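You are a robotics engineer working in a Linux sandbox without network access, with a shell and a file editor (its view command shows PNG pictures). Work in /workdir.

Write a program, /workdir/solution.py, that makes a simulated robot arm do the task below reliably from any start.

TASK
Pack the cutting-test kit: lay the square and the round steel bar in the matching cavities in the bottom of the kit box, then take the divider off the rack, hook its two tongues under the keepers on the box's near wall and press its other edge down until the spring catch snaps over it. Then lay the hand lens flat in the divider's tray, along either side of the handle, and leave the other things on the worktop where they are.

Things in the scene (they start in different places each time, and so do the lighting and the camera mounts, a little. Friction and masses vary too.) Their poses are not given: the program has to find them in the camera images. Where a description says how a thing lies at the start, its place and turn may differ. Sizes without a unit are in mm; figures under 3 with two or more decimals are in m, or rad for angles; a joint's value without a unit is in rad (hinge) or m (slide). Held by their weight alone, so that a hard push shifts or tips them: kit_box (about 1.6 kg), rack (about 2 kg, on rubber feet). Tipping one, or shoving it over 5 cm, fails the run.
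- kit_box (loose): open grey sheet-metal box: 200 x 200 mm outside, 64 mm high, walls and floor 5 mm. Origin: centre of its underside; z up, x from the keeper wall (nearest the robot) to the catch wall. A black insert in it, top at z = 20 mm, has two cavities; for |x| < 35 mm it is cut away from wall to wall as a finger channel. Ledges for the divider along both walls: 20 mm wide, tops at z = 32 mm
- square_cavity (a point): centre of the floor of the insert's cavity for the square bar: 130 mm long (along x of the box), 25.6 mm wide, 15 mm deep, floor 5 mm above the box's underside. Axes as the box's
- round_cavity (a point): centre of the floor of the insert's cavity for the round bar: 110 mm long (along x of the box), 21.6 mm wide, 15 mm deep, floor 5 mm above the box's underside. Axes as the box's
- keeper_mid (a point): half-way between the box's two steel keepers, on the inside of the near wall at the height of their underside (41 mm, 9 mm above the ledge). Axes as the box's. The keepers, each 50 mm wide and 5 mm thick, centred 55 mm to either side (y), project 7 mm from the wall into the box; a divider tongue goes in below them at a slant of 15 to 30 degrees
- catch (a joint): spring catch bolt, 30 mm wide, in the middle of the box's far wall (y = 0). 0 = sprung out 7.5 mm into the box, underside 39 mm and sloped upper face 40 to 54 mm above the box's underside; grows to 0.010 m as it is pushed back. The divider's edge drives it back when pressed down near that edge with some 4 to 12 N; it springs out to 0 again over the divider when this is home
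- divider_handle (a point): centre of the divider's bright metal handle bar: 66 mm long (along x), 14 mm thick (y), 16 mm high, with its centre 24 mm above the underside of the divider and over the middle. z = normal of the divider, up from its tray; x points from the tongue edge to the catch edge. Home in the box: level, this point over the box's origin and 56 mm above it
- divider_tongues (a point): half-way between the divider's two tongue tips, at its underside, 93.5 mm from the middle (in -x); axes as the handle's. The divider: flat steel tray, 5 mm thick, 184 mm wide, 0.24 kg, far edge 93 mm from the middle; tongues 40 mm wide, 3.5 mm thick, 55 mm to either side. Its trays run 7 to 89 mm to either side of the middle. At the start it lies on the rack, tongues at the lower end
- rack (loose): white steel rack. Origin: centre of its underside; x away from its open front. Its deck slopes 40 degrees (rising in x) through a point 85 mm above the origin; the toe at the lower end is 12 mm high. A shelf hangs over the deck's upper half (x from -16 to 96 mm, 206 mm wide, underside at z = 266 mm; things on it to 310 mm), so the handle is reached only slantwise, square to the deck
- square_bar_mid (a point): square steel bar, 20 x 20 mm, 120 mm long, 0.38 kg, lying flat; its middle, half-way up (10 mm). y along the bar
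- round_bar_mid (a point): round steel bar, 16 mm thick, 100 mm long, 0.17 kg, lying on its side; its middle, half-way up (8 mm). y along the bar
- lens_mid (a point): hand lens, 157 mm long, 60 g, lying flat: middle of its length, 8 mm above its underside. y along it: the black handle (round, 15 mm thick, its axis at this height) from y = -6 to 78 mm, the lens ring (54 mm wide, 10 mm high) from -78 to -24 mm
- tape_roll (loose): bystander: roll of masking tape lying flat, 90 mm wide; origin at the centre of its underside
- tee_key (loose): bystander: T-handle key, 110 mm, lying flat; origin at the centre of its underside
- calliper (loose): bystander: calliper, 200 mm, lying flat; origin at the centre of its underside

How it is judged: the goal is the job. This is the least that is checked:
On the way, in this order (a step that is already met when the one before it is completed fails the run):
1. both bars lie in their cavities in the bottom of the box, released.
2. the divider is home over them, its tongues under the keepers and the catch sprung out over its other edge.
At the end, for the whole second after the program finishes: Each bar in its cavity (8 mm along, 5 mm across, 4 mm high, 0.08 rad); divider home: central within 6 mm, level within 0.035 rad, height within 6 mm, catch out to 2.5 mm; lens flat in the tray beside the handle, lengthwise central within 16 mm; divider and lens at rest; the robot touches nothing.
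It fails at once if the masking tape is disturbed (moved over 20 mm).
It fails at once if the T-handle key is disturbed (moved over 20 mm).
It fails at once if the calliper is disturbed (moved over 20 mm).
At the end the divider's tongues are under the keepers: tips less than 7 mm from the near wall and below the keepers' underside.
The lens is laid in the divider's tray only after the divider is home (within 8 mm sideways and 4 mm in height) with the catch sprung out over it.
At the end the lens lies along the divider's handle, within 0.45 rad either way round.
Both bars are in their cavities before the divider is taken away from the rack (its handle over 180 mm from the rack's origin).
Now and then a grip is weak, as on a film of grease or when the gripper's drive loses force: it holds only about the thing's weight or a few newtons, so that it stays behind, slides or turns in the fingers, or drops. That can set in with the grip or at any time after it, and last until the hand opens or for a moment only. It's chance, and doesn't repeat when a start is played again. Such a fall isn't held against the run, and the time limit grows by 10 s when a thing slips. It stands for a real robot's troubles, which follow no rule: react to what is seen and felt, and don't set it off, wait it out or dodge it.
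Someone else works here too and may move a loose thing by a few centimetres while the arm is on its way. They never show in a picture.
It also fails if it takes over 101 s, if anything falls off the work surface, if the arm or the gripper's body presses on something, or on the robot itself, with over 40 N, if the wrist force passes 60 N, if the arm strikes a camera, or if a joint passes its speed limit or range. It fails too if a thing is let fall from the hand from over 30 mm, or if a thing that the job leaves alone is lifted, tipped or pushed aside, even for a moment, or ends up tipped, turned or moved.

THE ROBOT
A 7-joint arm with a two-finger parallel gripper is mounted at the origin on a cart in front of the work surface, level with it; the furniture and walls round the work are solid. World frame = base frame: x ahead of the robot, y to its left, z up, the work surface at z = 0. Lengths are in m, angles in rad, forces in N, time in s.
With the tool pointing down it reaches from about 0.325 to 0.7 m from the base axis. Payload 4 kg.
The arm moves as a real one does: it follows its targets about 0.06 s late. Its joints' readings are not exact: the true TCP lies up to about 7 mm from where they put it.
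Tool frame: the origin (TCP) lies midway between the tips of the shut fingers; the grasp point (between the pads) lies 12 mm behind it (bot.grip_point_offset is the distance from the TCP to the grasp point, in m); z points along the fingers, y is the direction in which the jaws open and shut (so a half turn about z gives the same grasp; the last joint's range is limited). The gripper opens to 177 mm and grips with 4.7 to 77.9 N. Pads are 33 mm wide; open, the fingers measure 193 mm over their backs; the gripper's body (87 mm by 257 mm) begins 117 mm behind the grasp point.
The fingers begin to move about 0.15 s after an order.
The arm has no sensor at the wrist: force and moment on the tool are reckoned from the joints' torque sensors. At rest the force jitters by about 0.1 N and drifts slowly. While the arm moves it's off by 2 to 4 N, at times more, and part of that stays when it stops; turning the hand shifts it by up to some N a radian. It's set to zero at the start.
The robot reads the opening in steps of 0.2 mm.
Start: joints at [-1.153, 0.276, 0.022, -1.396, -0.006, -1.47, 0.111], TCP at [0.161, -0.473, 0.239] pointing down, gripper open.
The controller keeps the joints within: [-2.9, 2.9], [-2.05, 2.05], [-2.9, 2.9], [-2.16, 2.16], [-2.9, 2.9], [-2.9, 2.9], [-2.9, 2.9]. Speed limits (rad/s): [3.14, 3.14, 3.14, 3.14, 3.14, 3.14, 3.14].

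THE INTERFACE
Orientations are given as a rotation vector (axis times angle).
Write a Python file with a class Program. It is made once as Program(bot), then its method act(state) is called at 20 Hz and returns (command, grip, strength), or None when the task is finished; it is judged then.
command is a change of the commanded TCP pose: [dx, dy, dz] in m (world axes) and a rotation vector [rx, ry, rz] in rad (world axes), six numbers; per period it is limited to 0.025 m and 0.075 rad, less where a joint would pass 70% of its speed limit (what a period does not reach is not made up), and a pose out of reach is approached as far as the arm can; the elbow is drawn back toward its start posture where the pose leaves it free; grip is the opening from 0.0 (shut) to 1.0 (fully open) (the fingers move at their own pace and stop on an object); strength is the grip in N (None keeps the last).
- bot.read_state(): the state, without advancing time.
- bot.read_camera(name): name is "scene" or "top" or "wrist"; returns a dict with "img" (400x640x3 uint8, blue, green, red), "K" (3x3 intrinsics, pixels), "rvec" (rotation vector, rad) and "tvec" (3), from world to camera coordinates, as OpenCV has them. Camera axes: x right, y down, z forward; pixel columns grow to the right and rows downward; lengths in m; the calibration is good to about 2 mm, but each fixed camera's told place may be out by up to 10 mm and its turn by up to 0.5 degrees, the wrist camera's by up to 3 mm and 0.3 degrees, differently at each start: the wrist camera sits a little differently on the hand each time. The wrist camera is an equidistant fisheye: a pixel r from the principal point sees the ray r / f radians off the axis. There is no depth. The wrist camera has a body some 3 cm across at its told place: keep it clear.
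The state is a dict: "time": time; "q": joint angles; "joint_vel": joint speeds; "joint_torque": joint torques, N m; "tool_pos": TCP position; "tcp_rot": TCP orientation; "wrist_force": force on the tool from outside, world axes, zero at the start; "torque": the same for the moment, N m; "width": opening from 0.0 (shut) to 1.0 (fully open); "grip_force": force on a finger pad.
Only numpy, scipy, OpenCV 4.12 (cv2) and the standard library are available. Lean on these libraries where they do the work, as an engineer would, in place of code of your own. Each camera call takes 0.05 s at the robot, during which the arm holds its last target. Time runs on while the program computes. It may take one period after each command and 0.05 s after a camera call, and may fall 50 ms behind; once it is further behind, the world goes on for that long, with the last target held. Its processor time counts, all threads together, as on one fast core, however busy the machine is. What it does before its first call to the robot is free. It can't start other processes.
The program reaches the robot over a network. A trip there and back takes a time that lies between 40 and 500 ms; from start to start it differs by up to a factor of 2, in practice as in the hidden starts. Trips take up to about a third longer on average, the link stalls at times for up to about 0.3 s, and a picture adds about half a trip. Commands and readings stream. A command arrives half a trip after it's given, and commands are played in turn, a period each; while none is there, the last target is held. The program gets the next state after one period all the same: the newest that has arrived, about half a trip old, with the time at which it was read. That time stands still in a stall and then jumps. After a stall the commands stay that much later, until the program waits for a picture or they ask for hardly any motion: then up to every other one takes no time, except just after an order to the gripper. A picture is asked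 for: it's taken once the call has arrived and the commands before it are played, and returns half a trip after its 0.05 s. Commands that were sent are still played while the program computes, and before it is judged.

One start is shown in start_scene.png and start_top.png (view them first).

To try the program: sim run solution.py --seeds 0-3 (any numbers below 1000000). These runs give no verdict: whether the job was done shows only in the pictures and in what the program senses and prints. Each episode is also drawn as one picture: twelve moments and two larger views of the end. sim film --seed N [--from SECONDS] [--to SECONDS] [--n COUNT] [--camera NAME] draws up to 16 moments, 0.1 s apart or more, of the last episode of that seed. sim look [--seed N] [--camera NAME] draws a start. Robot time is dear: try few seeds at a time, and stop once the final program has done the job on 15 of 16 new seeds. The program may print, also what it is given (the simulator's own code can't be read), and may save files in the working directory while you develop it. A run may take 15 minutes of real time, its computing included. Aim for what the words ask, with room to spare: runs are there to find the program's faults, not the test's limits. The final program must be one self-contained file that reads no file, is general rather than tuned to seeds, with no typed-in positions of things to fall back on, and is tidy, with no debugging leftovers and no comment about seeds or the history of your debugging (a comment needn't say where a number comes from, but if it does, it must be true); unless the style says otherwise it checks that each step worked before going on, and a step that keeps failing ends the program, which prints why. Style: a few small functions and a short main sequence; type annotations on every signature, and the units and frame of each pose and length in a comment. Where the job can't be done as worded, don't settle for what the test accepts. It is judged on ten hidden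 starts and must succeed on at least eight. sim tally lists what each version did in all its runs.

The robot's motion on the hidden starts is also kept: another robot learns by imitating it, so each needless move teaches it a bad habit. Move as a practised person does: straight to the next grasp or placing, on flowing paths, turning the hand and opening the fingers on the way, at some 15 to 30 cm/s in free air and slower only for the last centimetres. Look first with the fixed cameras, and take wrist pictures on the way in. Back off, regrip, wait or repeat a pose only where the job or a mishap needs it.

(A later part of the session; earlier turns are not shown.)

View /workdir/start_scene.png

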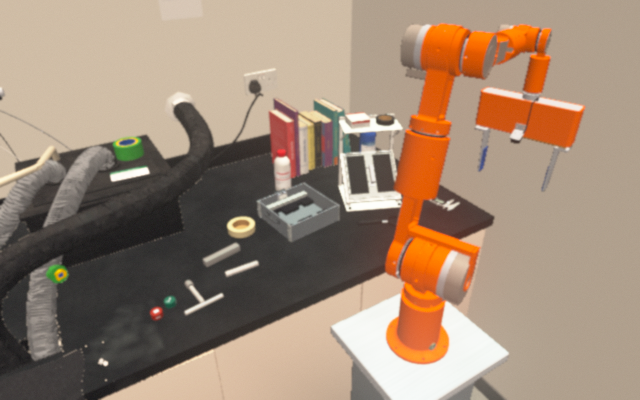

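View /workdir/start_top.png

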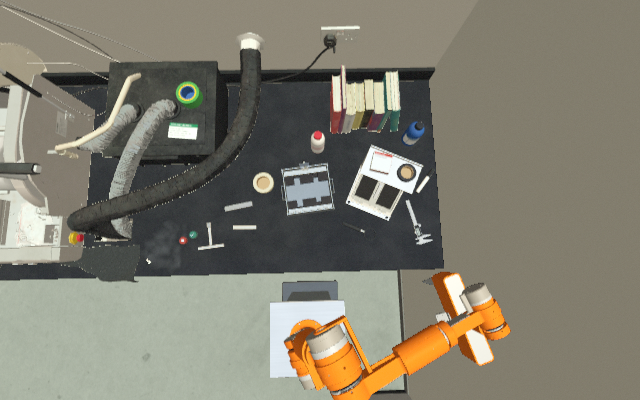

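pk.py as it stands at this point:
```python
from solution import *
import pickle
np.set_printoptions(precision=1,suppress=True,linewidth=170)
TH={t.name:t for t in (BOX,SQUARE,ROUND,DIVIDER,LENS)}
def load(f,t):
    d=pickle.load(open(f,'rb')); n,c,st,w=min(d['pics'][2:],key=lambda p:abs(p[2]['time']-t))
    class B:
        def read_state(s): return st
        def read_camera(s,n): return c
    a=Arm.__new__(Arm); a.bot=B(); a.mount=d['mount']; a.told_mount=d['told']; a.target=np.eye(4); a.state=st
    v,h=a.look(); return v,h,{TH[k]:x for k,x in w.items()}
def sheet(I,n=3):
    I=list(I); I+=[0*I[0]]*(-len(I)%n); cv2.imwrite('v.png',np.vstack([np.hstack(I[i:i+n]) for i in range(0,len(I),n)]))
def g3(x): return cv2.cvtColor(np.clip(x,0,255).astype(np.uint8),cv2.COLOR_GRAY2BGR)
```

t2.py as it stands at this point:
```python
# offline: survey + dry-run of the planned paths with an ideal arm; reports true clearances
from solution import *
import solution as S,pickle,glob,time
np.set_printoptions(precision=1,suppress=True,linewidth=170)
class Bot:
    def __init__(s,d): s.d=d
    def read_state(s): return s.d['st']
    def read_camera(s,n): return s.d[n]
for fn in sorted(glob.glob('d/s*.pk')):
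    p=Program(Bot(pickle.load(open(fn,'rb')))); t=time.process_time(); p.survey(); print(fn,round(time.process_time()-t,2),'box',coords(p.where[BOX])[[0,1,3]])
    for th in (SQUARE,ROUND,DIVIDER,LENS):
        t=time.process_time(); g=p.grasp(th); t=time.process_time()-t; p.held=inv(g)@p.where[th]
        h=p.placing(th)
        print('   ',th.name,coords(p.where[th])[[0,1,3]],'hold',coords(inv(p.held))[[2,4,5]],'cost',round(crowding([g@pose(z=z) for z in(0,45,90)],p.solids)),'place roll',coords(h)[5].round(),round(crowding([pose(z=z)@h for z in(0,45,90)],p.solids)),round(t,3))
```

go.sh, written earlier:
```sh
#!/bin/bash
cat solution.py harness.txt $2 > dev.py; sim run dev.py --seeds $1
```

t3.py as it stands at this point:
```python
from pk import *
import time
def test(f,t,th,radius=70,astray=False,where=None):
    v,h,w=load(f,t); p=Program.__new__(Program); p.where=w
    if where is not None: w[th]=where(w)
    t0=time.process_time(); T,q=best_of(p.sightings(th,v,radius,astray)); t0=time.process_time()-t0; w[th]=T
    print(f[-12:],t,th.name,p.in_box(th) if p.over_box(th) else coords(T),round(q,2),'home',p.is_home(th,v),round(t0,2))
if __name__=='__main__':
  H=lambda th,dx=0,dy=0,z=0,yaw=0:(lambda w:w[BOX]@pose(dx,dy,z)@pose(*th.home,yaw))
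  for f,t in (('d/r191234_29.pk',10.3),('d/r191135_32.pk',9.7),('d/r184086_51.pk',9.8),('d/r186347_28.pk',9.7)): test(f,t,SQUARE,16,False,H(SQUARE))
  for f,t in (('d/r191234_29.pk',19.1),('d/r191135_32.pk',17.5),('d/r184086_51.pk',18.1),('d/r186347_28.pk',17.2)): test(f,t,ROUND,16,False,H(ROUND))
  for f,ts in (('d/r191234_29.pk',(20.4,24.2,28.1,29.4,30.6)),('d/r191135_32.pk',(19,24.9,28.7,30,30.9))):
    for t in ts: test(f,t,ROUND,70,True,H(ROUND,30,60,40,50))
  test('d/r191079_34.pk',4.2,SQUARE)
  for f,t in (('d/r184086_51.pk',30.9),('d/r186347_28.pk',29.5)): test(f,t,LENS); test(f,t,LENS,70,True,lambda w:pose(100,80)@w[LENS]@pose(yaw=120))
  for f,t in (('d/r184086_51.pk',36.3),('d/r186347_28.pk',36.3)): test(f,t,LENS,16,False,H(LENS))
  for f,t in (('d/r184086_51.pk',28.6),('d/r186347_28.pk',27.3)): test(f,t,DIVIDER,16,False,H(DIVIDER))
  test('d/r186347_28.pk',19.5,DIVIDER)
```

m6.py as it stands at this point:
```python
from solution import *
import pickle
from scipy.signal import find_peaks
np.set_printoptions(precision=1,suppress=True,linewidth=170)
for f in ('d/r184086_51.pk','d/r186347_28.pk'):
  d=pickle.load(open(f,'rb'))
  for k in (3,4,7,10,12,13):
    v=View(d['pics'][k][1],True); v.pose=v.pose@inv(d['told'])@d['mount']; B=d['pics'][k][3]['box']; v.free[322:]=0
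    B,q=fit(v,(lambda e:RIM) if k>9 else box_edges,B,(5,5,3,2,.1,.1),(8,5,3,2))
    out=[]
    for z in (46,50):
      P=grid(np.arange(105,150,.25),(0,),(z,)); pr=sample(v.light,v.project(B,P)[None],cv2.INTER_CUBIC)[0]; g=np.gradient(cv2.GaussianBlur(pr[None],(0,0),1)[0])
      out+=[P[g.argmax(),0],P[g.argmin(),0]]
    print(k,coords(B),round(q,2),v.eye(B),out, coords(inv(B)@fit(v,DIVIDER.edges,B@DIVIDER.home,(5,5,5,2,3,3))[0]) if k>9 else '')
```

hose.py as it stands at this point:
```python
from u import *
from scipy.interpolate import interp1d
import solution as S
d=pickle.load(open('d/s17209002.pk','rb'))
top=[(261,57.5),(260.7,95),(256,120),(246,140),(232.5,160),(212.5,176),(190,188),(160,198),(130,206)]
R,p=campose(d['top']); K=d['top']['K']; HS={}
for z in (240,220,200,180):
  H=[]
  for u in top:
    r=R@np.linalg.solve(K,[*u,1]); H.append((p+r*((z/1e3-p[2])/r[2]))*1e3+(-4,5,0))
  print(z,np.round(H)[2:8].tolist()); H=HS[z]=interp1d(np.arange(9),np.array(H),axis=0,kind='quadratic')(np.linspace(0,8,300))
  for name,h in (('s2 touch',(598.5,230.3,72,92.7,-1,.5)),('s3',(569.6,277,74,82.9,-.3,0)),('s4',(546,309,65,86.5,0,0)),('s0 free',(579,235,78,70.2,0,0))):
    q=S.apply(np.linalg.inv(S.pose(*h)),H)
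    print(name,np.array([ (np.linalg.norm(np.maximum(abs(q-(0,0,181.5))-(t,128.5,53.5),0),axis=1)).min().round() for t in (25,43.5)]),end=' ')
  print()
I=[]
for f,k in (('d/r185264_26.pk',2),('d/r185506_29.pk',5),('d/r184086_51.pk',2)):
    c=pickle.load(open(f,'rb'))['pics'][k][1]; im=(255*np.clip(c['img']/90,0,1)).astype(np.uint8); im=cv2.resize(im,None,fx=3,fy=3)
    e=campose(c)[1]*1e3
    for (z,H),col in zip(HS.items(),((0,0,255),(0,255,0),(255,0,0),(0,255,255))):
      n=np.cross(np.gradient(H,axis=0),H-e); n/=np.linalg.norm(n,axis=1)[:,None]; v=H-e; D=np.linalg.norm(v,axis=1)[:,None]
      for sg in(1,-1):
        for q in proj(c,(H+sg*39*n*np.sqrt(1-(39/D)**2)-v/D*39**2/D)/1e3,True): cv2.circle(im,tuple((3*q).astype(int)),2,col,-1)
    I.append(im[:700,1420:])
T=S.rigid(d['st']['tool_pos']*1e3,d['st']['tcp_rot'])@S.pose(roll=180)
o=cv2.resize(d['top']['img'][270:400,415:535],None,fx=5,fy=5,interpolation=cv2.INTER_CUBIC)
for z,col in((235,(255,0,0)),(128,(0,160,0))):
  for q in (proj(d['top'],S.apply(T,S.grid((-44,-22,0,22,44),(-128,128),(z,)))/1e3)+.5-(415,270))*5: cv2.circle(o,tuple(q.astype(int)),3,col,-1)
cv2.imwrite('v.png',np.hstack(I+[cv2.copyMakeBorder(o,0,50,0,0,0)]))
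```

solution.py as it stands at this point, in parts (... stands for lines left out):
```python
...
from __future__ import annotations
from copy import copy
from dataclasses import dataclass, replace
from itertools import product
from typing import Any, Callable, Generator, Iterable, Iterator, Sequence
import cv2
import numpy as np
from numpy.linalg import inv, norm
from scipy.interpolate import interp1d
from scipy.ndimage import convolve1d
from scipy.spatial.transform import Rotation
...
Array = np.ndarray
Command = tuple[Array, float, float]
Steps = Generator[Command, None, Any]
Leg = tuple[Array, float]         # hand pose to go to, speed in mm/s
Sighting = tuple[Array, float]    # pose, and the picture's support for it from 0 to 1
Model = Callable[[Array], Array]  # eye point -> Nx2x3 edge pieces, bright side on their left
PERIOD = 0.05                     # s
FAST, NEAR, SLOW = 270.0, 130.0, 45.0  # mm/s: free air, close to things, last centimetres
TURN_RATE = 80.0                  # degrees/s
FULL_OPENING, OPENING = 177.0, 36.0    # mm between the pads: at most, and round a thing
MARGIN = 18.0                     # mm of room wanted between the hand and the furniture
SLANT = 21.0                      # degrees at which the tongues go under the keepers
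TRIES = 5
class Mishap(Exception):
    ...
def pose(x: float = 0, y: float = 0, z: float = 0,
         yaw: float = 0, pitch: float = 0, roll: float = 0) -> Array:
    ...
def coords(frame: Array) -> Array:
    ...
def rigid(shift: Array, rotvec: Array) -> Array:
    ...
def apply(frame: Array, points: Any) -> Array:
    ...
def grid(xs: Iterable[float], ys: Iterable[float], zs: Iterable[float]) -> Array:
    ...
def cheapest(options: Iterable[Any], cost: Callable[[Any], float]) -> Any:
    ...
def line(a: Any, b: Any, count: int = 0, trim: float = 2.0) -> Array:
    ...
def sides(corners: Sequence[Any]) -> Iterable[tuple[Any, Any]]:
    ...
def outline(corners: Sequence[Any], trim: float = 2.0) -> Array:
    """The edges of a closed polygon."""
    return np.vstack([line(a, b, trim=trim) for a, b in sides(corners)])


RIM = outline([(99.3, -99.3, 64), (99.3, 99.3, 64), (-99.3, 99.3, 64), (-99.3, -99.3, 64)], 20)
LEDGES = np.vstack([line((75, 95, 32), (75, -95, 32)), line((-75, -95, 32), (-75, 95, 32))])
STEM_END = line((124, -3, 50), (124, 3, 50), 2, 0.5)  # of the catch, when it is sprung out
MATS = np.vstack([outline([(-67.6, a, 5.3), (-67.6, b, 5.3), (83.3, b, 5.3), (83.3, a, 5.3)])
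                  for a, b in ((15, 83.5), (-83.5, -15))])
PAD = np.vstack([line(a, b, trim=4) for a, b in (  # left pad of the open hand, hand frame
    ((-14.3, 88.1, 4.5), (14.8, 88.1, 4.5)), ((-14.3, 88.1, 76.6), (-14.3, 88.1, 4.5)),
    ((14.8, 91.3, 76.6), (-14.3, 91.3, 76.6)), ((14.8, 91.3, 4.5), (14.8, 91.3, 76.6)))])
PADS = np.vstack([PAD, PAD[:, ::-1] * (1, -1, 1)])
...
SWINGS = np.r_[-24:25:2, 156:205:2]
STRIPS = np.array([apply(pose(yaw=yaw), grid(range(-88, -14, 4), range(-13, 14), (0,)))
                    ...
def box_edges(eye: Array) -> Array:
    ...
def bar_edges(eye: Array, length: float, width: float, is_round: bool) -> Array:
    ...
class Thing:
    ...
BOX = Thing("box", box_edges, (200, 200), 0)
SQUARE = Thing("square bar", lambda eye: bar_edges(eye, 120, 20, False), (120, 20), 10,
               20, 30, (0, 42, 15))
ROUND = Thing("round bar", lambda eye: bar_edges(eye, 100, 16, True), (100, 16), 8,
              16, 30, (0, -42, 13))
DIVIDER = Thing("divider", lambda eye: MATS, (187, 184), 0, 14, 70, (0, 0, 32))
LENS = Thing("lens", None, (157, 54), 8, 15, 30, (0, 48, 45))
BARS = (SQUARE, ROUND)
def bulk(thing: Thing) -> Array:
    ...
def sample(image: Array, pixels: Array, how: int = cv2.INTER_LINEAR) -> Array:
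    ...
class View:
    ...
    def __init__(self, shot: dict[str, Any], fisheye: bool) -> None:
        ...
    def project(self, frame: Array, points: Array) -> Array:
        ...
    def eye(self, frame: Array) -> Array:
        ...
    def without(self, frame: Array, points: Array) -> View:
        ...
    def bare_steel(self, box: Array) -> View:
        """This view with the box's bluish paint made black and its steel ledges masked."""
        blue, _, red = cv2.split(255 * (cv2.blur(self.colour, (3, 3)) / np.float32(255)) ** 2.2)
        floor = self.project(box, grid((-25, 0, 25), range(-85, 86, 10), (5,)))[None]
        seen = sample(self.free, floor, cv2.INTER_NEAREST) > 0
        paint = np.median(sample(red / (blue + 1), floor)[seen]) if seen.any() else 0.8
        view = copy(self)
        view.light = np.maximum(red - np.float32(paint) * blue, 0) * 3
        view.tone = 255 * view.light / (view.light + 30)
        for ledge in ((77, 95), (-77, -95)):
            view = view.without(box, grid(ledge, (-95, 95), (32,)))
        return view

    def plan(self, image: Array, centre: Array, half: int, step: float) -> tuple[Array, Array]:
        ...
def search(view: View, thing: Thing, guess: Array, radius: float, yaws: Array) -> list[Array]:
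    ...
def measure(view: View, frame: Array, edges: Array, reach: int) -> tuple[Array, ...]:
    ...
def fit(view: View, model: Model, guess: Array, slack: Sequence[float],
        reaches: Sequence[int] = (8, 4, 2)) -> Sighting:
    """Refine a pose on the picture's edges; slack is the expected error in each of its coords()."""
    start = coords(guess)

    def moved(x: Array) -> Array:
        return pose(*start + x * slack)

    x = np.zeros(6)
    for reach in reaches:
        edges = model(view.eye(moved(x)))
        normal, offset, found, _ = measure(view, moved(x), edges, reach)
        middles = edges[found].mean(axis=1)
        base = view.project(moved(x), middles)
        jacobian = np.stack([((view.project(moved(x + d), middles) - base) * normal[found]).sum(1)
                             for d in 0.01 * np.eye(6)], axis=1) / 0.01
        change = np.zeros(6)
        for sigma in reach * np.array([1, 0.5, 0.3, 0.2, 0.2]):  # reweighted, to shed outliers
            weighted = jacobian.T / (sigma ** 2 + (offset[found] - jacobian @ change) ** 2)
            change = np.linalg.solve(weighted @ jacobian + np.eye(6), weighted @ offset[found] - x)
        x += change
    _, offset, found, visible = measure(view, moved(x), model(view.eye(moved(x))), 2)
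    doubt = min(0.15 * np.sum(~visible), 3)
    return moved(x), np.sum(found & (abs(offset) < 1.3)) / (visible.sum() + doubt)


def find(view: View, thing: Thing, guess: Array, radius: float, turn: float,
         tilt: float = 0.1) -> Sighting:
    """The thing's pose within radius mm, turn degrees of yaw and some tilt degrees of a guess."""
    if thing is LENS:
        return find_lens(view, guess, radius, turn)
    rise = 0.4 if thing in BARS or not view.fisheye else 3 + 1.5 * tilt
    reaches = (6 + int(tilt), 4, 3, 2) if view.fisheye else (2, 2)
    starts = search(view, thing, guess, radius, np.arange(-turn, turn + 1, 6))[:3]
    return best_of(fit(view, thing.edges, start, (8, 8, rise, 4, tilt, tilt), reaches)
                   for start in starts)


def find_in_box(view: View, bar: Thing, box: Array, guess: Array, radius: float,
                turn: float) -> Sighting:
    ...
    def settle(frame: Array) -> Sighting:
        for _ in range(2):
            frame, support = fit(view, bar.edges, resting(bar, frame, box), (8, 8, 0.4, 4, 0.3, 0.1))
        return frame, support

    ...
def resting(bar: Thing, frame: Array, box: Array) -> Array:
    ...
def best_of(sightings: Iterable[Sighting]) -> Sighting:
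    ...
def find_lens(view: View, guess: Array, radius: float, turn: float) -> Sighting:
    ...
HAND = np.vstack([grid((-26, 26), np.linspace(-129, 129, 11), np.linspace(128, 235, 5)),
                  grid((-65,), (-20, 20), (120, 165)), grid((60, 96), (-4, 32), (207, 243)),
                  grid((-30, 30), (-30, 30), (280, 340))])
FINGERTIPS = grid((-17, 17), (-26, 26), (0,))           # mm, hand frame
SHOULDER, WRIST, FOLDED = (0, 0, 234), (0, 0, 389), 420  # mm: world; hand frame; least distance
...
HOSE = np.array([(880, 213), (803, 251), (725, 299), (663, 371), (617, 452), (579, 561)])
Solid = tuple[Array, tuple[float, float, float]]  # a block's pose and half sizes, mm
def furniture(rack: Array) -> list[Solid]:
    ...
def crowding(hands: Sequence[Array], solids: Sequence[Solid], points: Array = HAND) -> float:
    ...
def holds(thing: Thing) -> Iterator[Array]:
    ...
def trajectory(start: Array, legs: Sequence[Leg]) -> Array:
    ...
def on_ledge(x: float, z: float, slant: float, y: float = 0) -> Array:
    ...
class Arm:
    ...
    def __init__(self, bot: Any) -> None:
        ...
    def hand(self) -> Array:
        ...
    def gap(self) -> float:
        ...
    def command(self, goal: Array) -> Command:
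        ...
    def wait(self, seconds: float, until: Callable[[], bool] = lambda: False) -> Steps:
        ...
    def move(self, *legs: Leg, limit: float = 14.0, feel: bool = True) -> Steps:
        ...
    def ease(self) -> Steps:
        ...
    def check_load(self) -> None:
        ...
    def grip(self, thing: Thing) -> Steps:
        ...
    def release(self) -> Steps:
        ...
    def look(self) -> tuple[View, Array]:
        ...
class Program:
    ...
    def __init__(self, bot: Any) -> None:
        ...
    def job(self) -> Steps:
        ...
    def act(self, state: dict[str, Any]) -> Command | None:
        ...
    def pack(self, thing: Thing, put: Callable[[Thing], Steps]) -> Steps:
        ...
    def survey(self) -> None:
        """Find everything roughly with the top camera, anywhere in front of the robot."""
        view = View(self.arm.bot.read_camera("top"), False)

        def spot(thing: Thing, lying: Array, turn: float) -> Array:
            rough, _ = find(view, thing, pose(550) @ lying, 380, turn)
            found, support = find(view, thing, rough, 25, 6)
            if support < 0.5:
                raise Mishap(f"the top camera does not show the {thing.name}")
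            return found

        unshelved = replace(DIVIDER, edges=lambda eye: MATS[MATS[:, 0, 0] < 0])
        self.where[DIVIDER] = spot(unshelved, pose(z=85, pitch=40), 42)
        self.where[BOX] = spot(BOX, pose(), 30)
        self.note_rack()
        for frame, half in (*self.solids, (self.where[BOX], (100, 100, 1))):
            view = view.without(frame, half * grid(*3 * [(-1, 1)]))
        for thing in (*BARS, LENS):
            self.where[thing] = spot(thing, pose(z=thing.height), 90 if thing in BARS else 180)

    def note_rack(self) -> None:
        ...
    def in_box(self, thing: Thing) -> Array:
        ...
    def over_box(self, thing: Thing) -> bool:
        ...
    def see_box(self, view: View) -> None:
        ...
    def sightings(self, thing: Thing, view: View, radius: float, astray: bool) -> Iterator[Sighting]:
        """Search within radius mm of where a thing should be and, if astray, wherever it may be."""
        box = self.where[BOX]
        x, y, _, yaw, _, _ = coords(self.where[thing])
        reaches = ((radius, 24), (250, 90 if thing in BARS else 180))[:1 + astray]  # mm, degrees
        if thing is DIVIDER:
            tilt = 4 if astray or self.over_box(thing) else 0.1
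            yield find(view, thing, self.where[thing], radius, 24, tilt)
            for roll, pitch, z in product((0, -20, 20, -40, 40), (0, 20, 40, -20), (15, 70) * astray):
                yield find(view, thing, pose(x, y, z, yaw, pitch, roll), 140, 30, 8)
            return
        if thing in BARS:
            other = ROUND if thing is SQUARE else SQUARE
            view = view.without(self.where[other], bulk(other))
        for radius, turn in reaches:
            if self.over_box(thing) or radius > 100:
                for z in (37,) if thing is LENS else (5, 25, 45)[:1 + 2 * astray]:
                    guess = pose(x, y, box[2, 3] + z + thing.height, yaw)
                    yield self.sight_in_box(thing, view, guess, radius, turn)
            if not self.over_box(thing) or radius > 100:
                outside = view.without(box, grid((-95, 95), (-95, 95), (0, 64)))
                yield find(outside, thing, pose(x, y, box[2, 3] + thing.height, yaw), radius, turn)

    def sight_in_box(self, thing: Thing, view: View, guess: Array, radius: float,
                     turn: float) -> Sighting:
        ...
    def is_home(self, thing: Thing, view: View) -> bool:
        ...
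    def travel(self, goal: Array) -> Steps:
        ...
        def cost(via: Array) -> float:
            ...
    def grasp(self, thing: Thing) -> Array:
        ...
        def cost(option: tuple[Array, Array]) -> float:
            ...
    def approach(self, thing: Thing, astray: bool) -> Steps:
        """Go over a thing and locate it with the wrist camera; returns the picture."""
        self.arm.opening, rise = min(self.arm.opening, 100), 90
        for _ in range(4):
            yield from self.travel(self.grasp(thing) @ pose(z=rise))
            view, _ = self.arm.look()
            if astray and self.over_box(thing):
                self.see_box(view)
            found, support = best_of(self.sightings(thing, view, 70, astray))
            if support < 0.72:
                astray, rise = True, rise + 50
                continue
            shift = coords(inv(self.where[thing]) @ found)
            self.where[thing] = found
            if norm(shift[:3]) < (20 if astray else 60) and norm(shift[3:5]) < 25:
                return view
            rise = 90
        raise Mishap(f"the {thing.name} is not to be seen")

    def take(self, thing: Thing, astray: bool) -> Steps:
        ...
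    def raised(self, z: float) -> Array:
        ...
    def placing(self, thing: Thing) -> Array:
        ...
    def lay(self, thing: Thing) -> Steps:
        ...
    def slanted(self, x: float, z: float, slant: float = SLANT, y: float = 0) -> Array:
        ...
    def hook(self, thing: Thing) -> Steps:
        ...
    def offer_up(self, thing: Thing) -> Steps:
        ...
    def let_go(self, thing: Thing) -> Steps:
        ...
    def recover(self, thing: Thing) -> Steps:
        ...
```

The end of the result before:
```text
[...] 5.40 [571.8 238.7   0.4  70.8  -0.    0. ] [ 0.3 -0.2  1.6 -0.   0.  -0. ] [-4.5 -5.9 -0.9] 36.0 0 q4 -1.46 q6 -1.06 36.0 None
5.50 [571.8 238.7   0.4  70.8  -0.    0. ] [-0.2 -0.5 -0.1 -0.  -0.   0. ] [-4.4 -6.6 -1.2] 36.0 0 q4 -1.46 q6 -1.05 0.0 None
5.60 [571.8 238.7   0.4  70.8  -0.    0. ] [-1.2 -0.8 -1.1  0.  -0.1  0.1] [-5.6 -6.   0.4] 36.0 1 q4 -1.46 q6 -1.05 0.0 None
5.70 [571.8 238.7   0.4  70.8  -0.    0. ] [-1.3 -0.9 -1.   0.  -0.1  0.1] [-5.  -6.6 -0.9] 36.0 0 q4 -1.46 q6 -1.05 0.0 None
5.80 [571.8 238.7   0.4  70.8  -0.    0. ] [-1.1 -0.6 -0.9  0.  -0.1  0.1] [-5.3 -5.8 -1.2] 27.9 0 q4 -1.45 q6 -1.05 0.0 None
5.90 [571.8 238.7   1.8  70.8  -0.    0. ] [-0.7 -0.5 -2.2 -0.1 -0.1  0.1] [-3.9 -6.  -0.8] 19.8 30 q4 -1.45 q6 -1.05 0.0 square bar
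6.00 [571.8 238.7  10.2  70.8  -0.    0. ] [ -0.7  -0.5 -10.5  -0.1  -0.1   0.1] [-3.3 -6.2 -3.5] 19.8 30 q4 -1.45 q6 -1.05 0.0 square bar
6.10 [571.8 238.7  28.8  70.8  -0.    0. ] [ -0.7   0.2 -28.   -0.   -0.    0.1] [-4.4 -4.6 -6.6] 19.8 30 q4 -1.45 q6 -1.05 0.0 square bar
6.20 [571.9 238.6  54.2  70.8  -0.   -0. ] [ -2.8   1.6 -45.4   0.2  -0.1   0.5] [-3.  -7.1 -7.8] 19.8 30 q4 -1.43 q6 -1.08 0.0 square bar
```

```bash
cd /workdir; python3 - <<'E'
from pk import *
I=[]
for f,t in (('d/r191234_29.pk',19.1),('d/r186347_28.pk',17.2),('d/r191234_29.pk',20.4),('d/r191234_29.pk',29.4),('d/r191135_32.pk',30),('d/r191135_32.pk',30.9)):
    v,h,w=load(f,t); b=v.bare_steel(w[BOX]); T=w[BOX]@pose(*ROUND.home); T,q=fit(b,ROUND.edges,T,(8,8,.4,4,.1,.1)); print(coords(inv(w[BOX])@T),q)
    e=ROUND.edges(v.eye(T)); n,o,fo,vi=measure(b,T,e,2); print(np.where(fo,o,np.nan))
    c=v.project(T,np.zeros(3)).astype(int); y=max(c[1]-100,0)
    for im in (v.colour,g3(b.light)//2+g3(b.light)//2*b.free[...,None]): I.append(cv2.resize(im[y:y+200,c[0]-50:c[0]+50],(300,600),interpolation=cv2.INTER_CUBIC))
sheet(I,6)
E
```

View /workdir/v.png

```text
[ -0.7 -42.5  12.9   0.   -0.   -0. ] 0.5947955390334573
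[ nan  nan  nan  nan  nan  nan  nan  nan  2.3  nan  0.3  0.1  0.  -0.  -0.1 -0.   0.   0.1  0.2  0.1  0.   0.  -0.1  0.   0.1  0.1  nan  nan  nan  nan  nan  nan]
[ -1.6 -42.6  13.   -0.5   0.    0. ] 0.5947955390334573
[ 0.1  0.2 -0.1 -0.1  0.  -0.  -0.1  0.   0.   0.1 -0.4 -0.3 -0.   0.2  0.3  0.3  nan  nan  nan  nan  nan  nan  nan  nan  nan  nan  nan  nan  nan  nan  nan  nan]
[  1.4 -41.4  12.6   0.4   0.    0. ] 0.71875
[2.1 1.8 1.9 1.8 1.8 1.6 1.5 1.3 1.4 1.1 0.5 0.4 0.3 0.3 0.2 0.  1.2 1.  0.9 0.8 0.8 0.8 0.7 0.7 0.6 0.6 1.3 1.1 1.  1.  1.1 1.2]
[ -0.7 -42.6  12.9  -0.2  -0.   -0. ] 0.65625
[ 1.3  1.2  1.3  1.3  1.5  1.3  1.3  1.3  1.2  1.2  0.5  0.4  0.1 -0.1 -0.1 -0.2  1.   1.   1.1  1.   1.1  1.1  1.2  1.1  1.3  1.4  nan  nan  nan  nan  nan  nan]
[ -1.  -42.2  12.9   0.5  -0.    0. ] 0.8125
[ 0.4  0.3  0.3  0.2  0.4  0.3  0.4  0.3  0.3  0.3  0.  -0.1 -0.1  0.1  0.1  0.2  0.3  0.3  0.3  0.3  0.3  0.3  0.2  0.3  0.3  0.5  nan  nan  nan  nan  nan  nan]
[ -0.8 -41.3  12.9   0.6  -0.    0. ] 0.8125
[ 0.2  0.2  0.2  0.2  0.2  0.3  0.2  0.2  0.1  0.3  0.1  0.1  0.1  0.  -0.1 -0.3  0.1  0.3  0.3  0.2  0.2  0.1  0.2  0.3  0.2  0.3  nan  nan  nan  nan  nan  nan]
```

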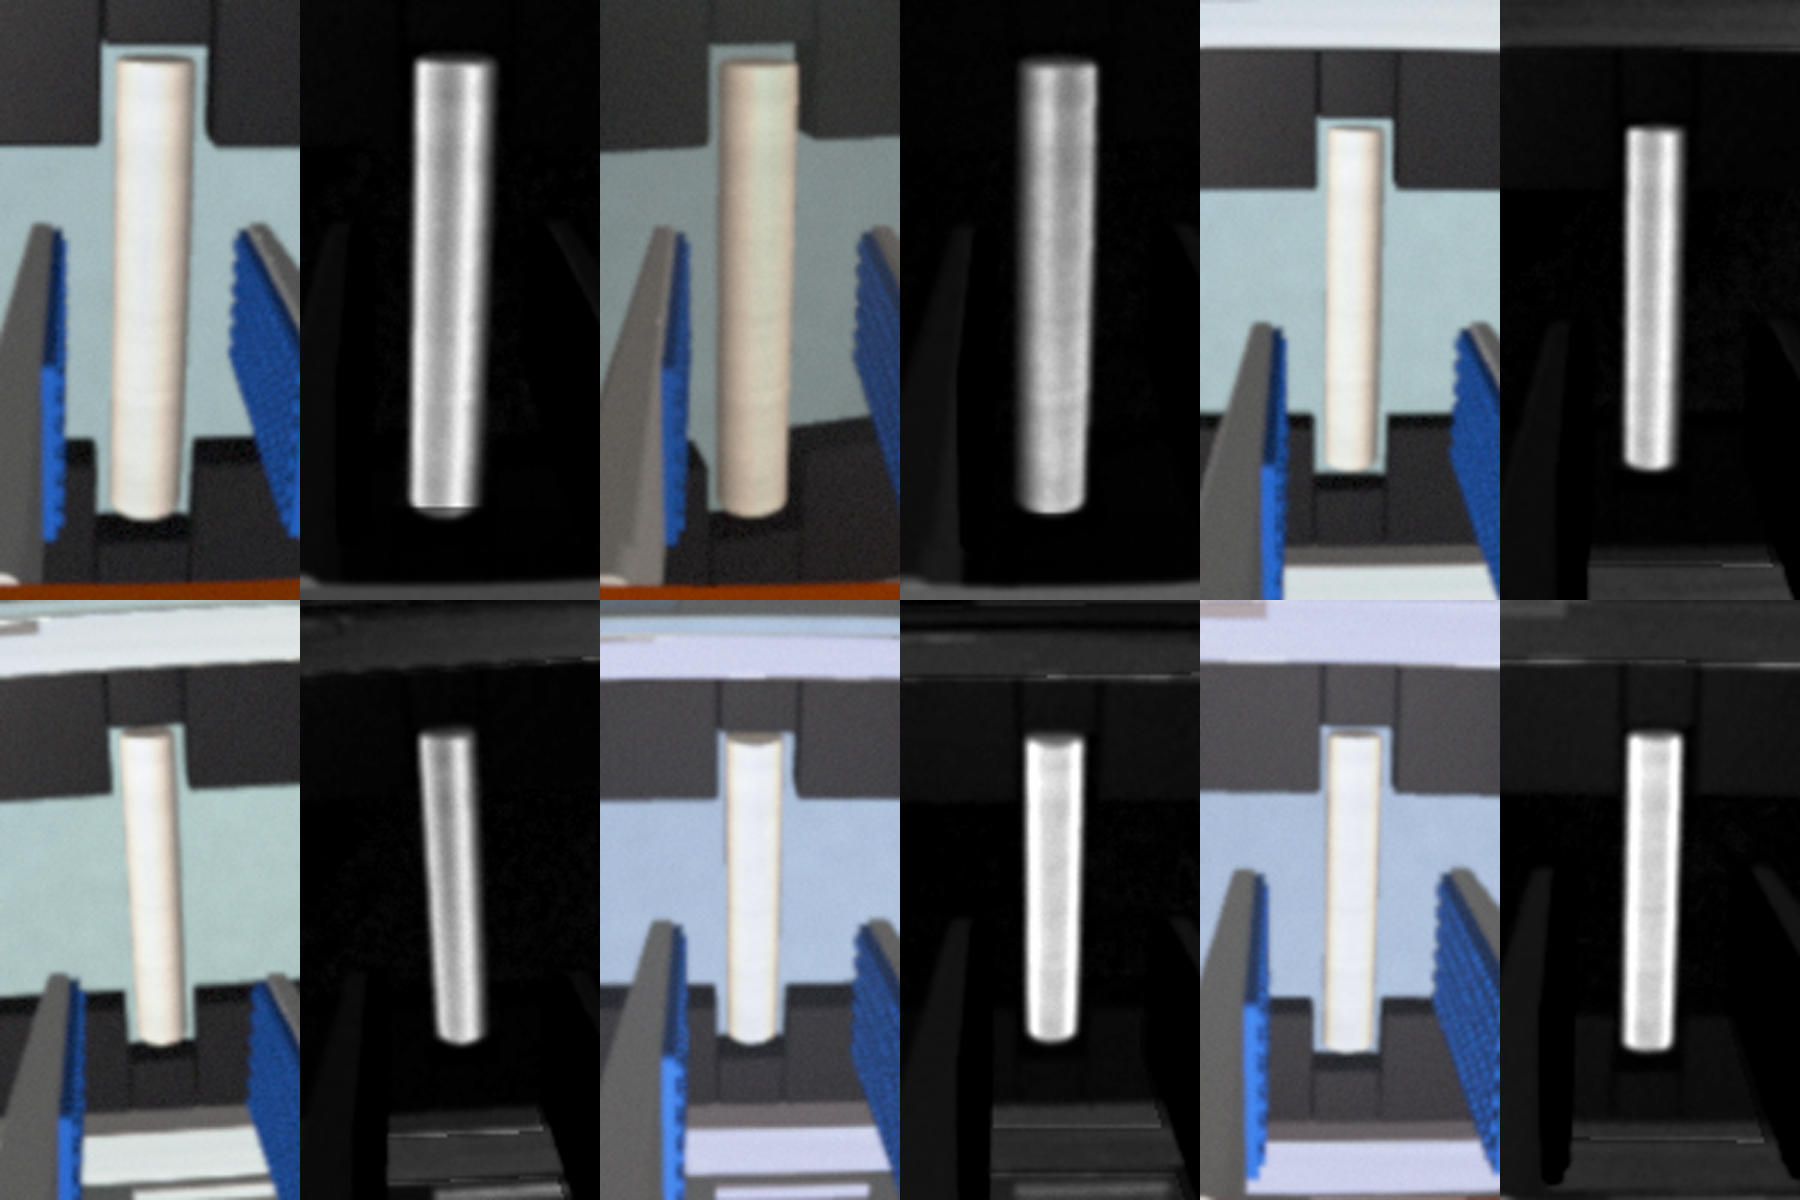

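```bash
cd /workdir; python3 - <<'E'
exec(open('ed.py').read())
rep('''        view.light = np.maximum(red - np.float32(paint) * blue, 0) * 3
        view.tone = 255 * view.light / (view.light + 30)
        for ledge in ((77, 95), (-77, -95)):''','''        steel = np.maximum(red - np.float32(paint) * blue, 0)
        view.light = view.tone = 255 * steel / (steel + 25)
        for ledge in ((81, 95), (-81, -95)):''')
rep("abs(offset) < 1.3","abs(offset) < 1.5")
rep("    rise = 0.4 if","    if thing is ROUND:  # its flanks are shaded\n        view = copy(view)\n        view.light = view.grey\n    rise = 0.4 if")
rep("        for _ in range(2):\n            frame, support","        for _ in range(3):\n            frame, support")
rep('''        for radius, turn in reaches:
''','''        if astray:
            yield self.sight_in_box(thing, view, box @ pose(*thing.home), 10, 0)
        for radius, turn in reaches:
''')
rep("outside = view.without(box, grid((-95, 95), (-95, 95), (0, 64)))","outside = view.without(box, BOX_HULL)")
rep("STEM_END = ","BOX_HULL = np.vstack([grid((-103, 103), (-103, 103), (0, 64)), grid((135,), (-25, 25), (64,))])\nSTEM_END = ")
rep('''        for frame, half in (*self.solids, (self.where[BOX], (100, 100, 1))):
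''','''        view = view.without(self.where[BOX], BOX_HULL)
        for frame, half in self.solids:
''')
rep("support < 0.72","support < 0.78")
save()
E
OMP_NUM_THREADS=1 python3 t2.py | grep lens | cut -c1-40; OMP_NUM_THREADS=1 python3 t3.py | head -19;  python3 - <<'E'
from t3 import *
for f,t in (('d/r184086_51.pk',12.1),('d/r186347_28.pk',11.7),('d/r191234_29.pk',13.3),('d/r191135_32.pk',11.8),('d/r185506_29.pk',12)): test(f,t,ROUND)
for f in ('d/r184086_51.pk','d/r186347_28.pk','d/r191234_29.pk','d/r191135_32.pk'): test(f,4,SQUARE)
E
```

```text
    lens [ 423.4 -189.8  -67.4] hold [-6
    lens [ 462.8 -226.9  -96. ] hold [-6
    lens [ 422.5 -214.1  -78.5] hold [-6
    lens [ 467.2 -187.   -82. ] hold [-6
    lens [ 415.4 -132.9  -76.2] hold [-6
    lens [ 408.1 -132.6  -73.4] hold [-6
    lens [ 430.7 -196.5  -92. ] hold [-6
    lens [ 427.3 -176.6  -70.3] hold [-6
    lens [ 464.7 -165.2  -82. ] hold [-6
    lens [ 394.6 -270.4 -112.6] hold [-6
    lens [ 397.7 -239.1  -86. ] hold [-6
    lens [ 378.4 -254.8  -98. ] hold [-6
    lens [ 485.6 -168.9  -69.4] hold [-6
    lens [ 456.1 -126.  -100. ] hold [-6
191234_29.pk 10.3 square bar [ 0.8 41.7 15.2 -0.   0.   0. ] 0.95 home True 0.06
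191135_32.pk 9.7 square bar [ 0.4 41.7 15.   0.2  0.   0. ] 0.96 home True 0.06
184086_51.pk 9.8 square bar [-0.2 41.5 15.1 -0.2 -0.   0. ] 0.87 home True 0.13
186347_28.pk 9.7 square bar [ 0.7 42.7 15.2 -0.6  0.   0. ] 0.96 home True 0.06
191234_29.pk 19.1 round bar [  1.3 -42.1  13.2  -0.   -0.    0. ] 0.97 home True 0.06
191135_32.pk 17.5 round bar [  2.2 -42.   13.2  -0.1  -0.    0. ] 0.97 home True 0.06
184086_51.pk 18.1 round bar [ -0.5 -42.8  13.2  -0.1   0.   -0. ] 0.89 home True 0.13
186347_28.pk 17.2 round bar [  0.6 -42.9  13.2  -0.4   0.   -0. ] 0.97 home True 0.06
191234_29.pk 20.4 round bar [  2.3 -41.7  13.4  -0.   -0.1  -0. ] 1.0 home True 0.05
191234_29.pk 24.2 round bar [  1.5 -41.8  13.3   0.1   0.   -0. ] 0.94 home True 0.05
191234_29.pk 28.1 round bar [  1.5 -40.6  13.5   0.5   0.1  -0. ] 1.0 home True 0.05
191234_29.pk 29.4 round bar [  2.4 -43.3  12.8   0.1   0.2   0. ] 1.0 home True 0.05
191234_29.pk 30.6 round bar [  2.6 -42.   13.3  -0.1  -0.   -0. ] 0.81 home True 1.15
191135_32.pk 19 round bar [  2.9 -41.2  13.4  -0.1  -0.1   0. ] 1.0 home True 0.05
191135_32.pk 24.9 round bar [  2.1 -41.3  13.4   0.4  -0.1   0. ] 1.0 home True 0.05
191135_32.pk 28.7 round bar [  1.1 -41.6  13.3   0.7   0.1  -0. ] 0.81 home True 1.2
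191135_32.pk 30 round bar [ -0.2 -42.3  12.9   0.9   0.2   0. ] 0.81 home True 1.1
191135_32.pk 30.9 round bar [  1.7 -41.2  13.2   0.6  -0.    0. ] 1.0 home True 0.05
191079_34.pk 4.2 square bar [487.3 216.7  10.8  95.2  -0.    0. ] 0.84 home False 0.06
184086_51.pk 12.1 round bar [400.7 267.4   6.7 100.4  -0.    0. ] 0.98 home False 0.03
186347_28.pk 11.7 round bar [499.2 198.9   6.8  84.3   0.    0. ] 1.0 home False 0.04
191234_29.pk 13.3 round bar [402.1 217.7   7.1  62.4  -0.   -0. ] 0.97 home False 0.04
191135_32.pk 11.8 round bar [550.9 310.3   6.8  87.8   0.   -0. ] 1.0 home False 0.04
185506_29.pk 12 round bar [570.  295.8   7.1  83.6  -0.   -0. ] 1.0 home False 0.03
184086_51.pk 4 square bar [571.9 239.1   9.9  70.7   0.    0. ] 0.97 home False 0.03
186347_28.pk 4 square bar [443.6 242.9   9.7  92.6   0.   -0. ] 0.81 home False 0.05
191234_29.pk 4 square bar [606.2 238.7  10.6  94.8  -0.   -0. ] 1.0 home False 0.03
191135_32.pk 4 square bar [430.5 256.4   9.7  75.5   0.   -0. ] 1.0 home False 0.04
```

```bash
cd /workdir; python3 - <<'E'
exec(open('ed.py').read())
rep("(steel + 25)","(steel + 50)")
rep("abs(offset) < 1.5","abs(offset) < 1.8")
rep("rise = 0.4 if thing in BARS","rise = 0.5 if thing in BARS")
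save()
E
OMP_NUM_THREADS=1 python3 t3.py | head -19 | cut -c25-; ./go.sh 2,8,9,12
```

```text
 bar [ 0.7 41.8 15.2 -0.   0.   0.1] 0.95 home True 0.07
bar [ 0.3 41.6 14.8  0.2 -0.  -0. ] 0.96 home True 0.06
bar [-1.4 41.4 14.9 -0.1 -0.  -0. ] 0.95 home True 0.06
bar [ 0.5 42.6 15.3 -0.4  0.   0.1] 0.96 home True 0.07
bar [ -0.4 -42.1  13.1  -0.1   0.   -0. ] 0.97 home True 0.06
bar [  2.  -42.1  13.2  -0.   -0.    0. ] 0.97 home True 0.05
bar [ -2.4 -42.9  12.9  -0.1   0.   -0. ] 0.97 home True 0.06
bar [ -1.  -43.   13.1  -0.4   0.    0. ] 0.93 home True 0.05
bar [  2.  -41.6  13.   -0.    0.   -0. ] 1.0 home True 0.05
bar [  1.7 -41.7  13.4   0.1   0.   -0. ] 1.0 home True 0.05
bar [  1.7 -40.7  13.2   0.2   0.   -0. ] 1.0 home True 0.05
bar [  2.5 -43.1  12.7  -0.1   0.3  -0. ] 0.97 home True 0.05
bar [  2.2 -41.9  13.4  -0.2  -0.   -0. ] 1.0 home True 0.04
r [  2.7 -41.3  13.   -0.    0.    0. ] 1.0 home True 0.05
bar [  2.  -41.4  13.1   0.6   0.    0. ] 1.0 home True 0.05
bar [  1.4 -41.7  13.4   0.6   0.1  -0. ] 1.0 home True 0.06
r [ -0.4 -42.2  13.    0.5   0.1   0. ] 0.81 home True 1.09
bar [  1.5 -41.3  12.9   0.8   0.1   0. ] 1.0 home True 0.06
bar [487.3 216.7  10.8  95.2  -0.    0. ] 0.84 home False 0.07
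seed 2: ran (37.68 s, 0.12 s of it while the program computed)
  peaks (forces smoothed over 0.04 s; joint_speed as a share of its limit): {'wrist_N': 29.42, 'joint_speed': 0.48}; upsets: ['square_bar was moved 19 mm at 3.4 s']
  printed:
        4.3 square bar [606.1 239.   10.6  94.5  -0.   -0. ] moved [ 8.7 -8.  -0.1  0.5 -0.  -0. ] 1.0
        8.3 box        [575.   23.3  -0.8  -6.6   0.   -0.2] moved [-5.4  2.5 -1.5  0.5  0.  -0.2] 0.98
       10.3 square bar in box [ 0.7 41.9 15.2  0.   0.   0.1] 0.95
       10.3 box        [574.5  23.4  -1.   -6.6   0.1  -0.2] moved [-0.5  0.1 -0.2 -0.   0.1 -0.2] 0.96
       12.2 round bar  [402.1 217.8   7.3  62.5  -0.    0. ] moved [-7.7  0.1  0.3  0.5 -0.   0. ] 0.97
       16.1 box        [575.1  22.8  -1.1  -6.5  -0.   -0. ] moved [ 0.6 -0.6 -0.1  0.1 -0.  -0. ] 0.99
       18.1 round bar  in box [  0.6 -42.   13.1  -0.2   0.   -0. ] 0.97
       18.1 box        [574.6  22.9  -1.2  -6.5   0.    0. ] moved [-0.5  0.  -0.  -0.   0.   0. ] 0.98
       20.0 divider    [ 640.7 -249.4   85.7  -19.8   40.    -0. ] moved [-3.3  1.8  0.6  0.5  0.  -0. ] 0.97
       23.5 divider    [570.7 -36.1 124.   -6.4  21.2  -0.3] moved [-1.6  0.1 -0.2  0.   0.2 -0.3] 0.97
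       23.5 box        [575.9  23.2  -0.9  -6.4   0.   -0. ] moved [ 1.3  0.3  0.2  0.1  0.  -0. ] 0.95
       28.1 divider    [576.4  23.2  30.5  -6.6   0.3   0.1] moved [ 0.5 -0.1  0.1 -0.1  1.   0.1] 0.97
       28.1 box        [574.8  23.3  -1.6  -6.6   0.1  -0. ] moved [-1.1  0.2 -0.7 -0.2  0.1 -0. ] 0.96
       29.9 lens       [ 464.5 -186.     6.4  -80.9   -0.     0. ] moved [-2.8  1.   0.   1.1  0.   0. ] 1.0
       33.8 box        [574.9  24.   -1.6  -6.6   0.1  -0. ] moved [ 0.2  0.7  0.  -0.   0.1 -0. ] 0.97
       35.6 lens       [579.7  71.5  43.4  -6.3  -0.    0. ] moved [-0.6 -0.2  0.   0.2  0.   0. ] 1.0
       35.6 box        [574.5  23.8  -1.6  -6.6   0.    0. ] moved [-0.4 -0.2 -0.  -0.   0.   0. ] 0.91
    The kit is packed.
    /workdir/d/r195268_50.pk
seed 8: ran (38.65 s, 0.19 s of it while the program computed)
  peaks (forces smoothed over 0.04 s; joint_speed as a share of its limit): {'wrist_N': 23.52, 'joint_speed': 0.33}; upsets: ['square_bar was moved 16 mm at 3.1 s']
  printed:
        3.9 square bar [495.8 204.8   9.7  76.4   0.   -0. ] moved [10.  24.  -0.7  0.4  0.  -0. ] 1.0
        7.7 box        [626.2  52.6  -1.2   5.4   0.   -0. ] moved [ 2.6 12.4 -1.5  0.6  0.  -0. ] 0.99
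        9.7 square bar in box [-3.3 41.8 15.2 -0.  -0.   0. ] 0.96
        9.7 box        [625.6  52.5  -1.3   5.4  -0.   -0. ] moved [-0.6 -0.1 -0.1 -0.  -0.  -0. ] 0.98
       11.7 round bar  [553.4 256.7   7.2  87.8  -0.   -0. ] moved [ 0.4 10.9  0.4  0.7 -0.  -0. ] 1.0
       15.5 box        [626.4  51.8  -0.7   5.5   0.1   0. ] moved [ 0.8 -0.7  0.5  0.1  0.1  0. ] 0.98
       17.5 round bar  in box [  0.3 -42.2  13.2  -0.1   0.   -0. ] 0.97
       17.5 box        [625.7  51.8  -0.7   5.4   0.    0. ] moved [-0.6 -0.   0.1 -0.1  0.   0. ] 0.98
       19.7 divider    [ 602.  -323.5   85.6  -22.7   40.    -0. ] moved [ 5.4  9.2  0.6  0.5  0.  -0. ] 0.97
       23.6 divider    [634.5  -8.3 124.5   5.3  21.2  -0.3] moved [-1.5 -0.1 -0.2 -0.   0.2 -0.3] 0.97
       23.6 box        [627.   52.2  -0.9   5.6   0.    0. ] moved [ 1.3  0.4 -0.3  0.1  0.   0. ] 0.95
       28.1 divider    [627.5  52.5  30.2   5.4   0.3   0. ] moved [ 0.4  0.1 -0.1 -0.1  1.1  0. ] 0.97
       28.1 box        [626.   52.4  -1.5   5.4   0.1  -0. ] moved [-1.1  0.2 -0.5 -0.2  0.1 -0. ] 0.97
       30.5 lens       [ 401.2 -261.1    6.5 -109.8   -0.     0. ] moved [6.6 9.4 0.  2.8 0.  0. ] 1.0
       34.8 box        [626.   53.2  -1.4   5.4   0.1   0. ] moved [ 0.1  0.8  0.1 -0.   0.1  0. ] 0.97
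       36.6 lens       [619.5 100.5  43.6   5.4  -0.    0. ] moved [-1.9 -0.5  0.   0.1  0.   0. ] 1.0
       36.6 box        [625.8  52.9  -1.3   5.3   0.1   0. ] moved [-0.3 -0.3  0.1 -0.   0.1  0. ] 0.97
    The kit is packed.
    /workdir/d/r195302_51.pk
seed 9: ran (41.24 s, 0.36 s of it while the program computed)
  peaks (forces smoothed over 0.04 s; joint_speed as a share of its limit): {'wrist_N': 9.17, 'joint_speed': 0.62}; upsets: ['square_bar was moved 22 mm at 3.5 s']
  printed:
        4.3 square bar [558.3 206.8  10.4 107.7  -0.   -0. ] moved [-28.6  -9.1   0.    0.5  -0.   -0. ] 1.0
        8.6 box        [643.6 -25.1  -1.3   5.3   0.   -0.1] moved [-5.7  2.8 -1.7  0.8  0.  -0.1] 0.96
       10.7 square bar in box [-0.7 41.7 15.1 -0.1 -0.   0. ] 0.96
       10.7 box        [642.7 -25.2  -1.1   5.2   0.   -0. ] moved [-0.9 -0.2  0.2 -0.   0.  -0. ] 0.86
       10.7 box        [642.7 -25.2  -1.1   5.2   0.   -0. ] moved [-0.9 -0.2  0.2 -0.   0.  -0. ] 0.86
       12.9 round bar  [453.1 254.2   6.8  90.6   0.    0. ] moved [-9.7  1.2 -0.1  1.2  0.   0. ] 0.98
       17.2 box        [643.3 -24.9  -1.3   5.4   0.   -0. ] moved [ 0.5  0.4 -0.2  0.2  0.  -0. ] 0.98
       19.3 round bar  in box [  0.2 -43.2  13.1   0.    0.   -0. ] 0.97
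       19.3 box        [642.4 -24.9  -1.4   5.4  -0.    0.1] moved [-0.9 -0.1 -0.1 -0.  -0.   0.1] 0.98
       21.4 divider    [ 652.  -275.7   85.2   -3.4   40.    -0.1] moved [-4.3 -0.9  0.3  0.6  0.  -0.1] 0.97
       24.9 divider    [601.4 -90.6 124.3   5.3  21.4  -0.2] moved [-1.4 -0.2  0.   0.   0.4 -0.2] 0.97
       24.9 box        [644.2 -26.1   0.3   5.3   0.1   0.1] moved [ 1.8 -1.1  1.8 -0.1  0.1  0.1] 0.97
       29.7 divider    [644.5 -27.3  30.    5.3   0.5  -0. ] moved [-1.4 -0.   0.5 -0.   1.  -0. ] 0.97
       29.7 box        [645.9 -25.1  -1.7   5.3   0.1  -0. ] moved [ 1.7  1.  -2.  -0.1  0.1 -0. ] 0.8
       29.7 box        [645.9 -25.1  -1.7   5.3   0.1  -0. ] moved [ 1.7  1.  -2.  -0.1  0.1 -0. ] 0.8
    At 29.7 s the divider does not lie in its place.
       30.9 box        [644.2 -25.   -1.6   5.3   0.1   0. ] moved [-1.6  0.1  0.   0.1  0.1  0. ] 0.96
       30.9 divider    [645.2 -27.1  29.6   5.3   0.3   0.1] moved [ 0.7  0.2 -0.4  0.  -0.2  0.1] 0.98
       33.2 lens       [ 460.4 -165.8    6.4  -78.7   -0.     0. ] moved [-4.2 -0.6  0.   3.3  0.   0. ] 1.0
       37.2 box        [643.5 -24.5  -1.2   5.2   0.1   0. ] moved [-0.7  0.5  0.5 -0.1  0.1  0. ] 0.9
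       39.2 lens       [637.6  22.8  43.8   6.3  -0.    0. ] moved [-1.5 -0.5  0.   1.1  0.   0. ] 1.0
       39.2 box        [643.  -24.7  -1.7   5.2   0.1   0. ] moved [-0.5 -0.2 -0.6  0.   0.1  0. ] 0.93
    The kit is packed.
    /workdir/d/r195541_52.pk
seed 12: ran (39.64 s, 0.25 s of it while the program computed)
  peaks (forces smoothed over 0.04 s; joint_speed as a share of its limit): {'wrist_N': 24.18, 'joint_speed': 0.61}
  printed:
        4.4 square bar [581.7 330.5  10.2  95.8  -0.   -0. ] moved [-1.6 -3.2 -0.3  0.3 -0.  -0. ] 0.75
        5.2 square bar in box [-8.9 31.  30.   0.  -0.   0. ] 0.0
        5.2 square bar [583.5 331.   10.1  93.6  -0.   -0. ] moved [ 0.1 -2.7 -0.4 -1.8 -0.  -0. ] 0.72
        5.2 square bar in box [-13.9 254.8   9.8 101.7  -0.   -0. ] 1.0
        9.7 box        [572.4  74.9   0.1  -5.    0.1  -0. ] moved [ 2.1 -0.6 -0.4  0.8  0.1 -0. ] 0.98
       11.5 square bar in box [ 0.4 42.5 14.8  0.9 -0.  -0. ] 0.95
       11.5 box        [572.   74.5  -0.4  -5.    0.1  -0. ] moved [-0.5 -0.4 -0.5 -0.   0.1 -0. ] 0.98
       13.6 round bar  [436.5 266.2   7.6  78.9   0.    0. ] moved [-1.8 -3.3  0.   0.8  0.   0. ] 1.0
       17.4 box        [572.7  74.   -0.7  -5.    0.    0.2] moved [ 0.8 -0.5 -0.3 -0.   0.   0.2] 0.99
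       19.3 round bar  in box [ -0.7 -42.2  13.2  -0.1   0.   -0. ] 0.97
       19.3 box        [572.   73.9  -0.6  -5.1  -0.1   0.1] moved [-0.7 -0.1  0.1 -0.1 -0.1  0.1] 0.98
       21.5 divider    [ 620.  -317.    85.5  -19.    40.     0. ] moved [ 6.3 -5.7  0.7  0.4  0.   0. ] 0.98
       25.4 divider    [569.4  13.7 124.3  -5.4  21.1   0.3] moved [-1.7  0.1 -0.1 -0.1  0.2  0.1] 0.97
       25.4 box        [573.   74.9  -0.5  -4.8  -0.    0.1] moved [ 1.   1.   0.1  0.3 -0.   0.1] 0.95
       29.8 divider    [574.6  73.6  30.3  -5.    0.3   0.2] moved [ 0.3  0.  -0.2 -0.1  0.9  0.1] 0.97
       29.8 box        [573.2  74.5  -1.3  -5.    0.1   0. ] moved [ 0.2 -0.4 -0.8 -0.2  0.1  0. ] 0.96
       31.9 lens       [ 461.1 -131.     6.7  -98.7   -0.     0. ] moved [ 5.  -5.   0.   1.3  0.   0. ] 1.0
       35.8 box        [573.2  75.4  -1.7  -5.    0.1   0. ] moved [ 0.   0.9 -0.4  0.   0.1  0. ] 0.97
       37.6 lens       [576.6 122.4  43.3  -4.8  -0.    0. ] moved [-0.8 -0.8  0.   0.2  0.   0. ] 1.0
       37.6 box        [573.   74.9  -1.6  -5.1   0.1   0. ] moved [-0.3 -0.5  0.  -0.1  0.1  0. ] 0.97
    The kit is packed.
    /workdir/d/r195312_57.pk
seed 2 drawn, picture: /workdir/pics/film_29_2.png
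seed 8 drawn, picture: /workdir/pics/film_29_8.png
seed 9 drawn, picture: /workdir/pics/film_29_9.png
seed 12 drawn, picture: /workdir/pics/film_29_12.png
4 run
```

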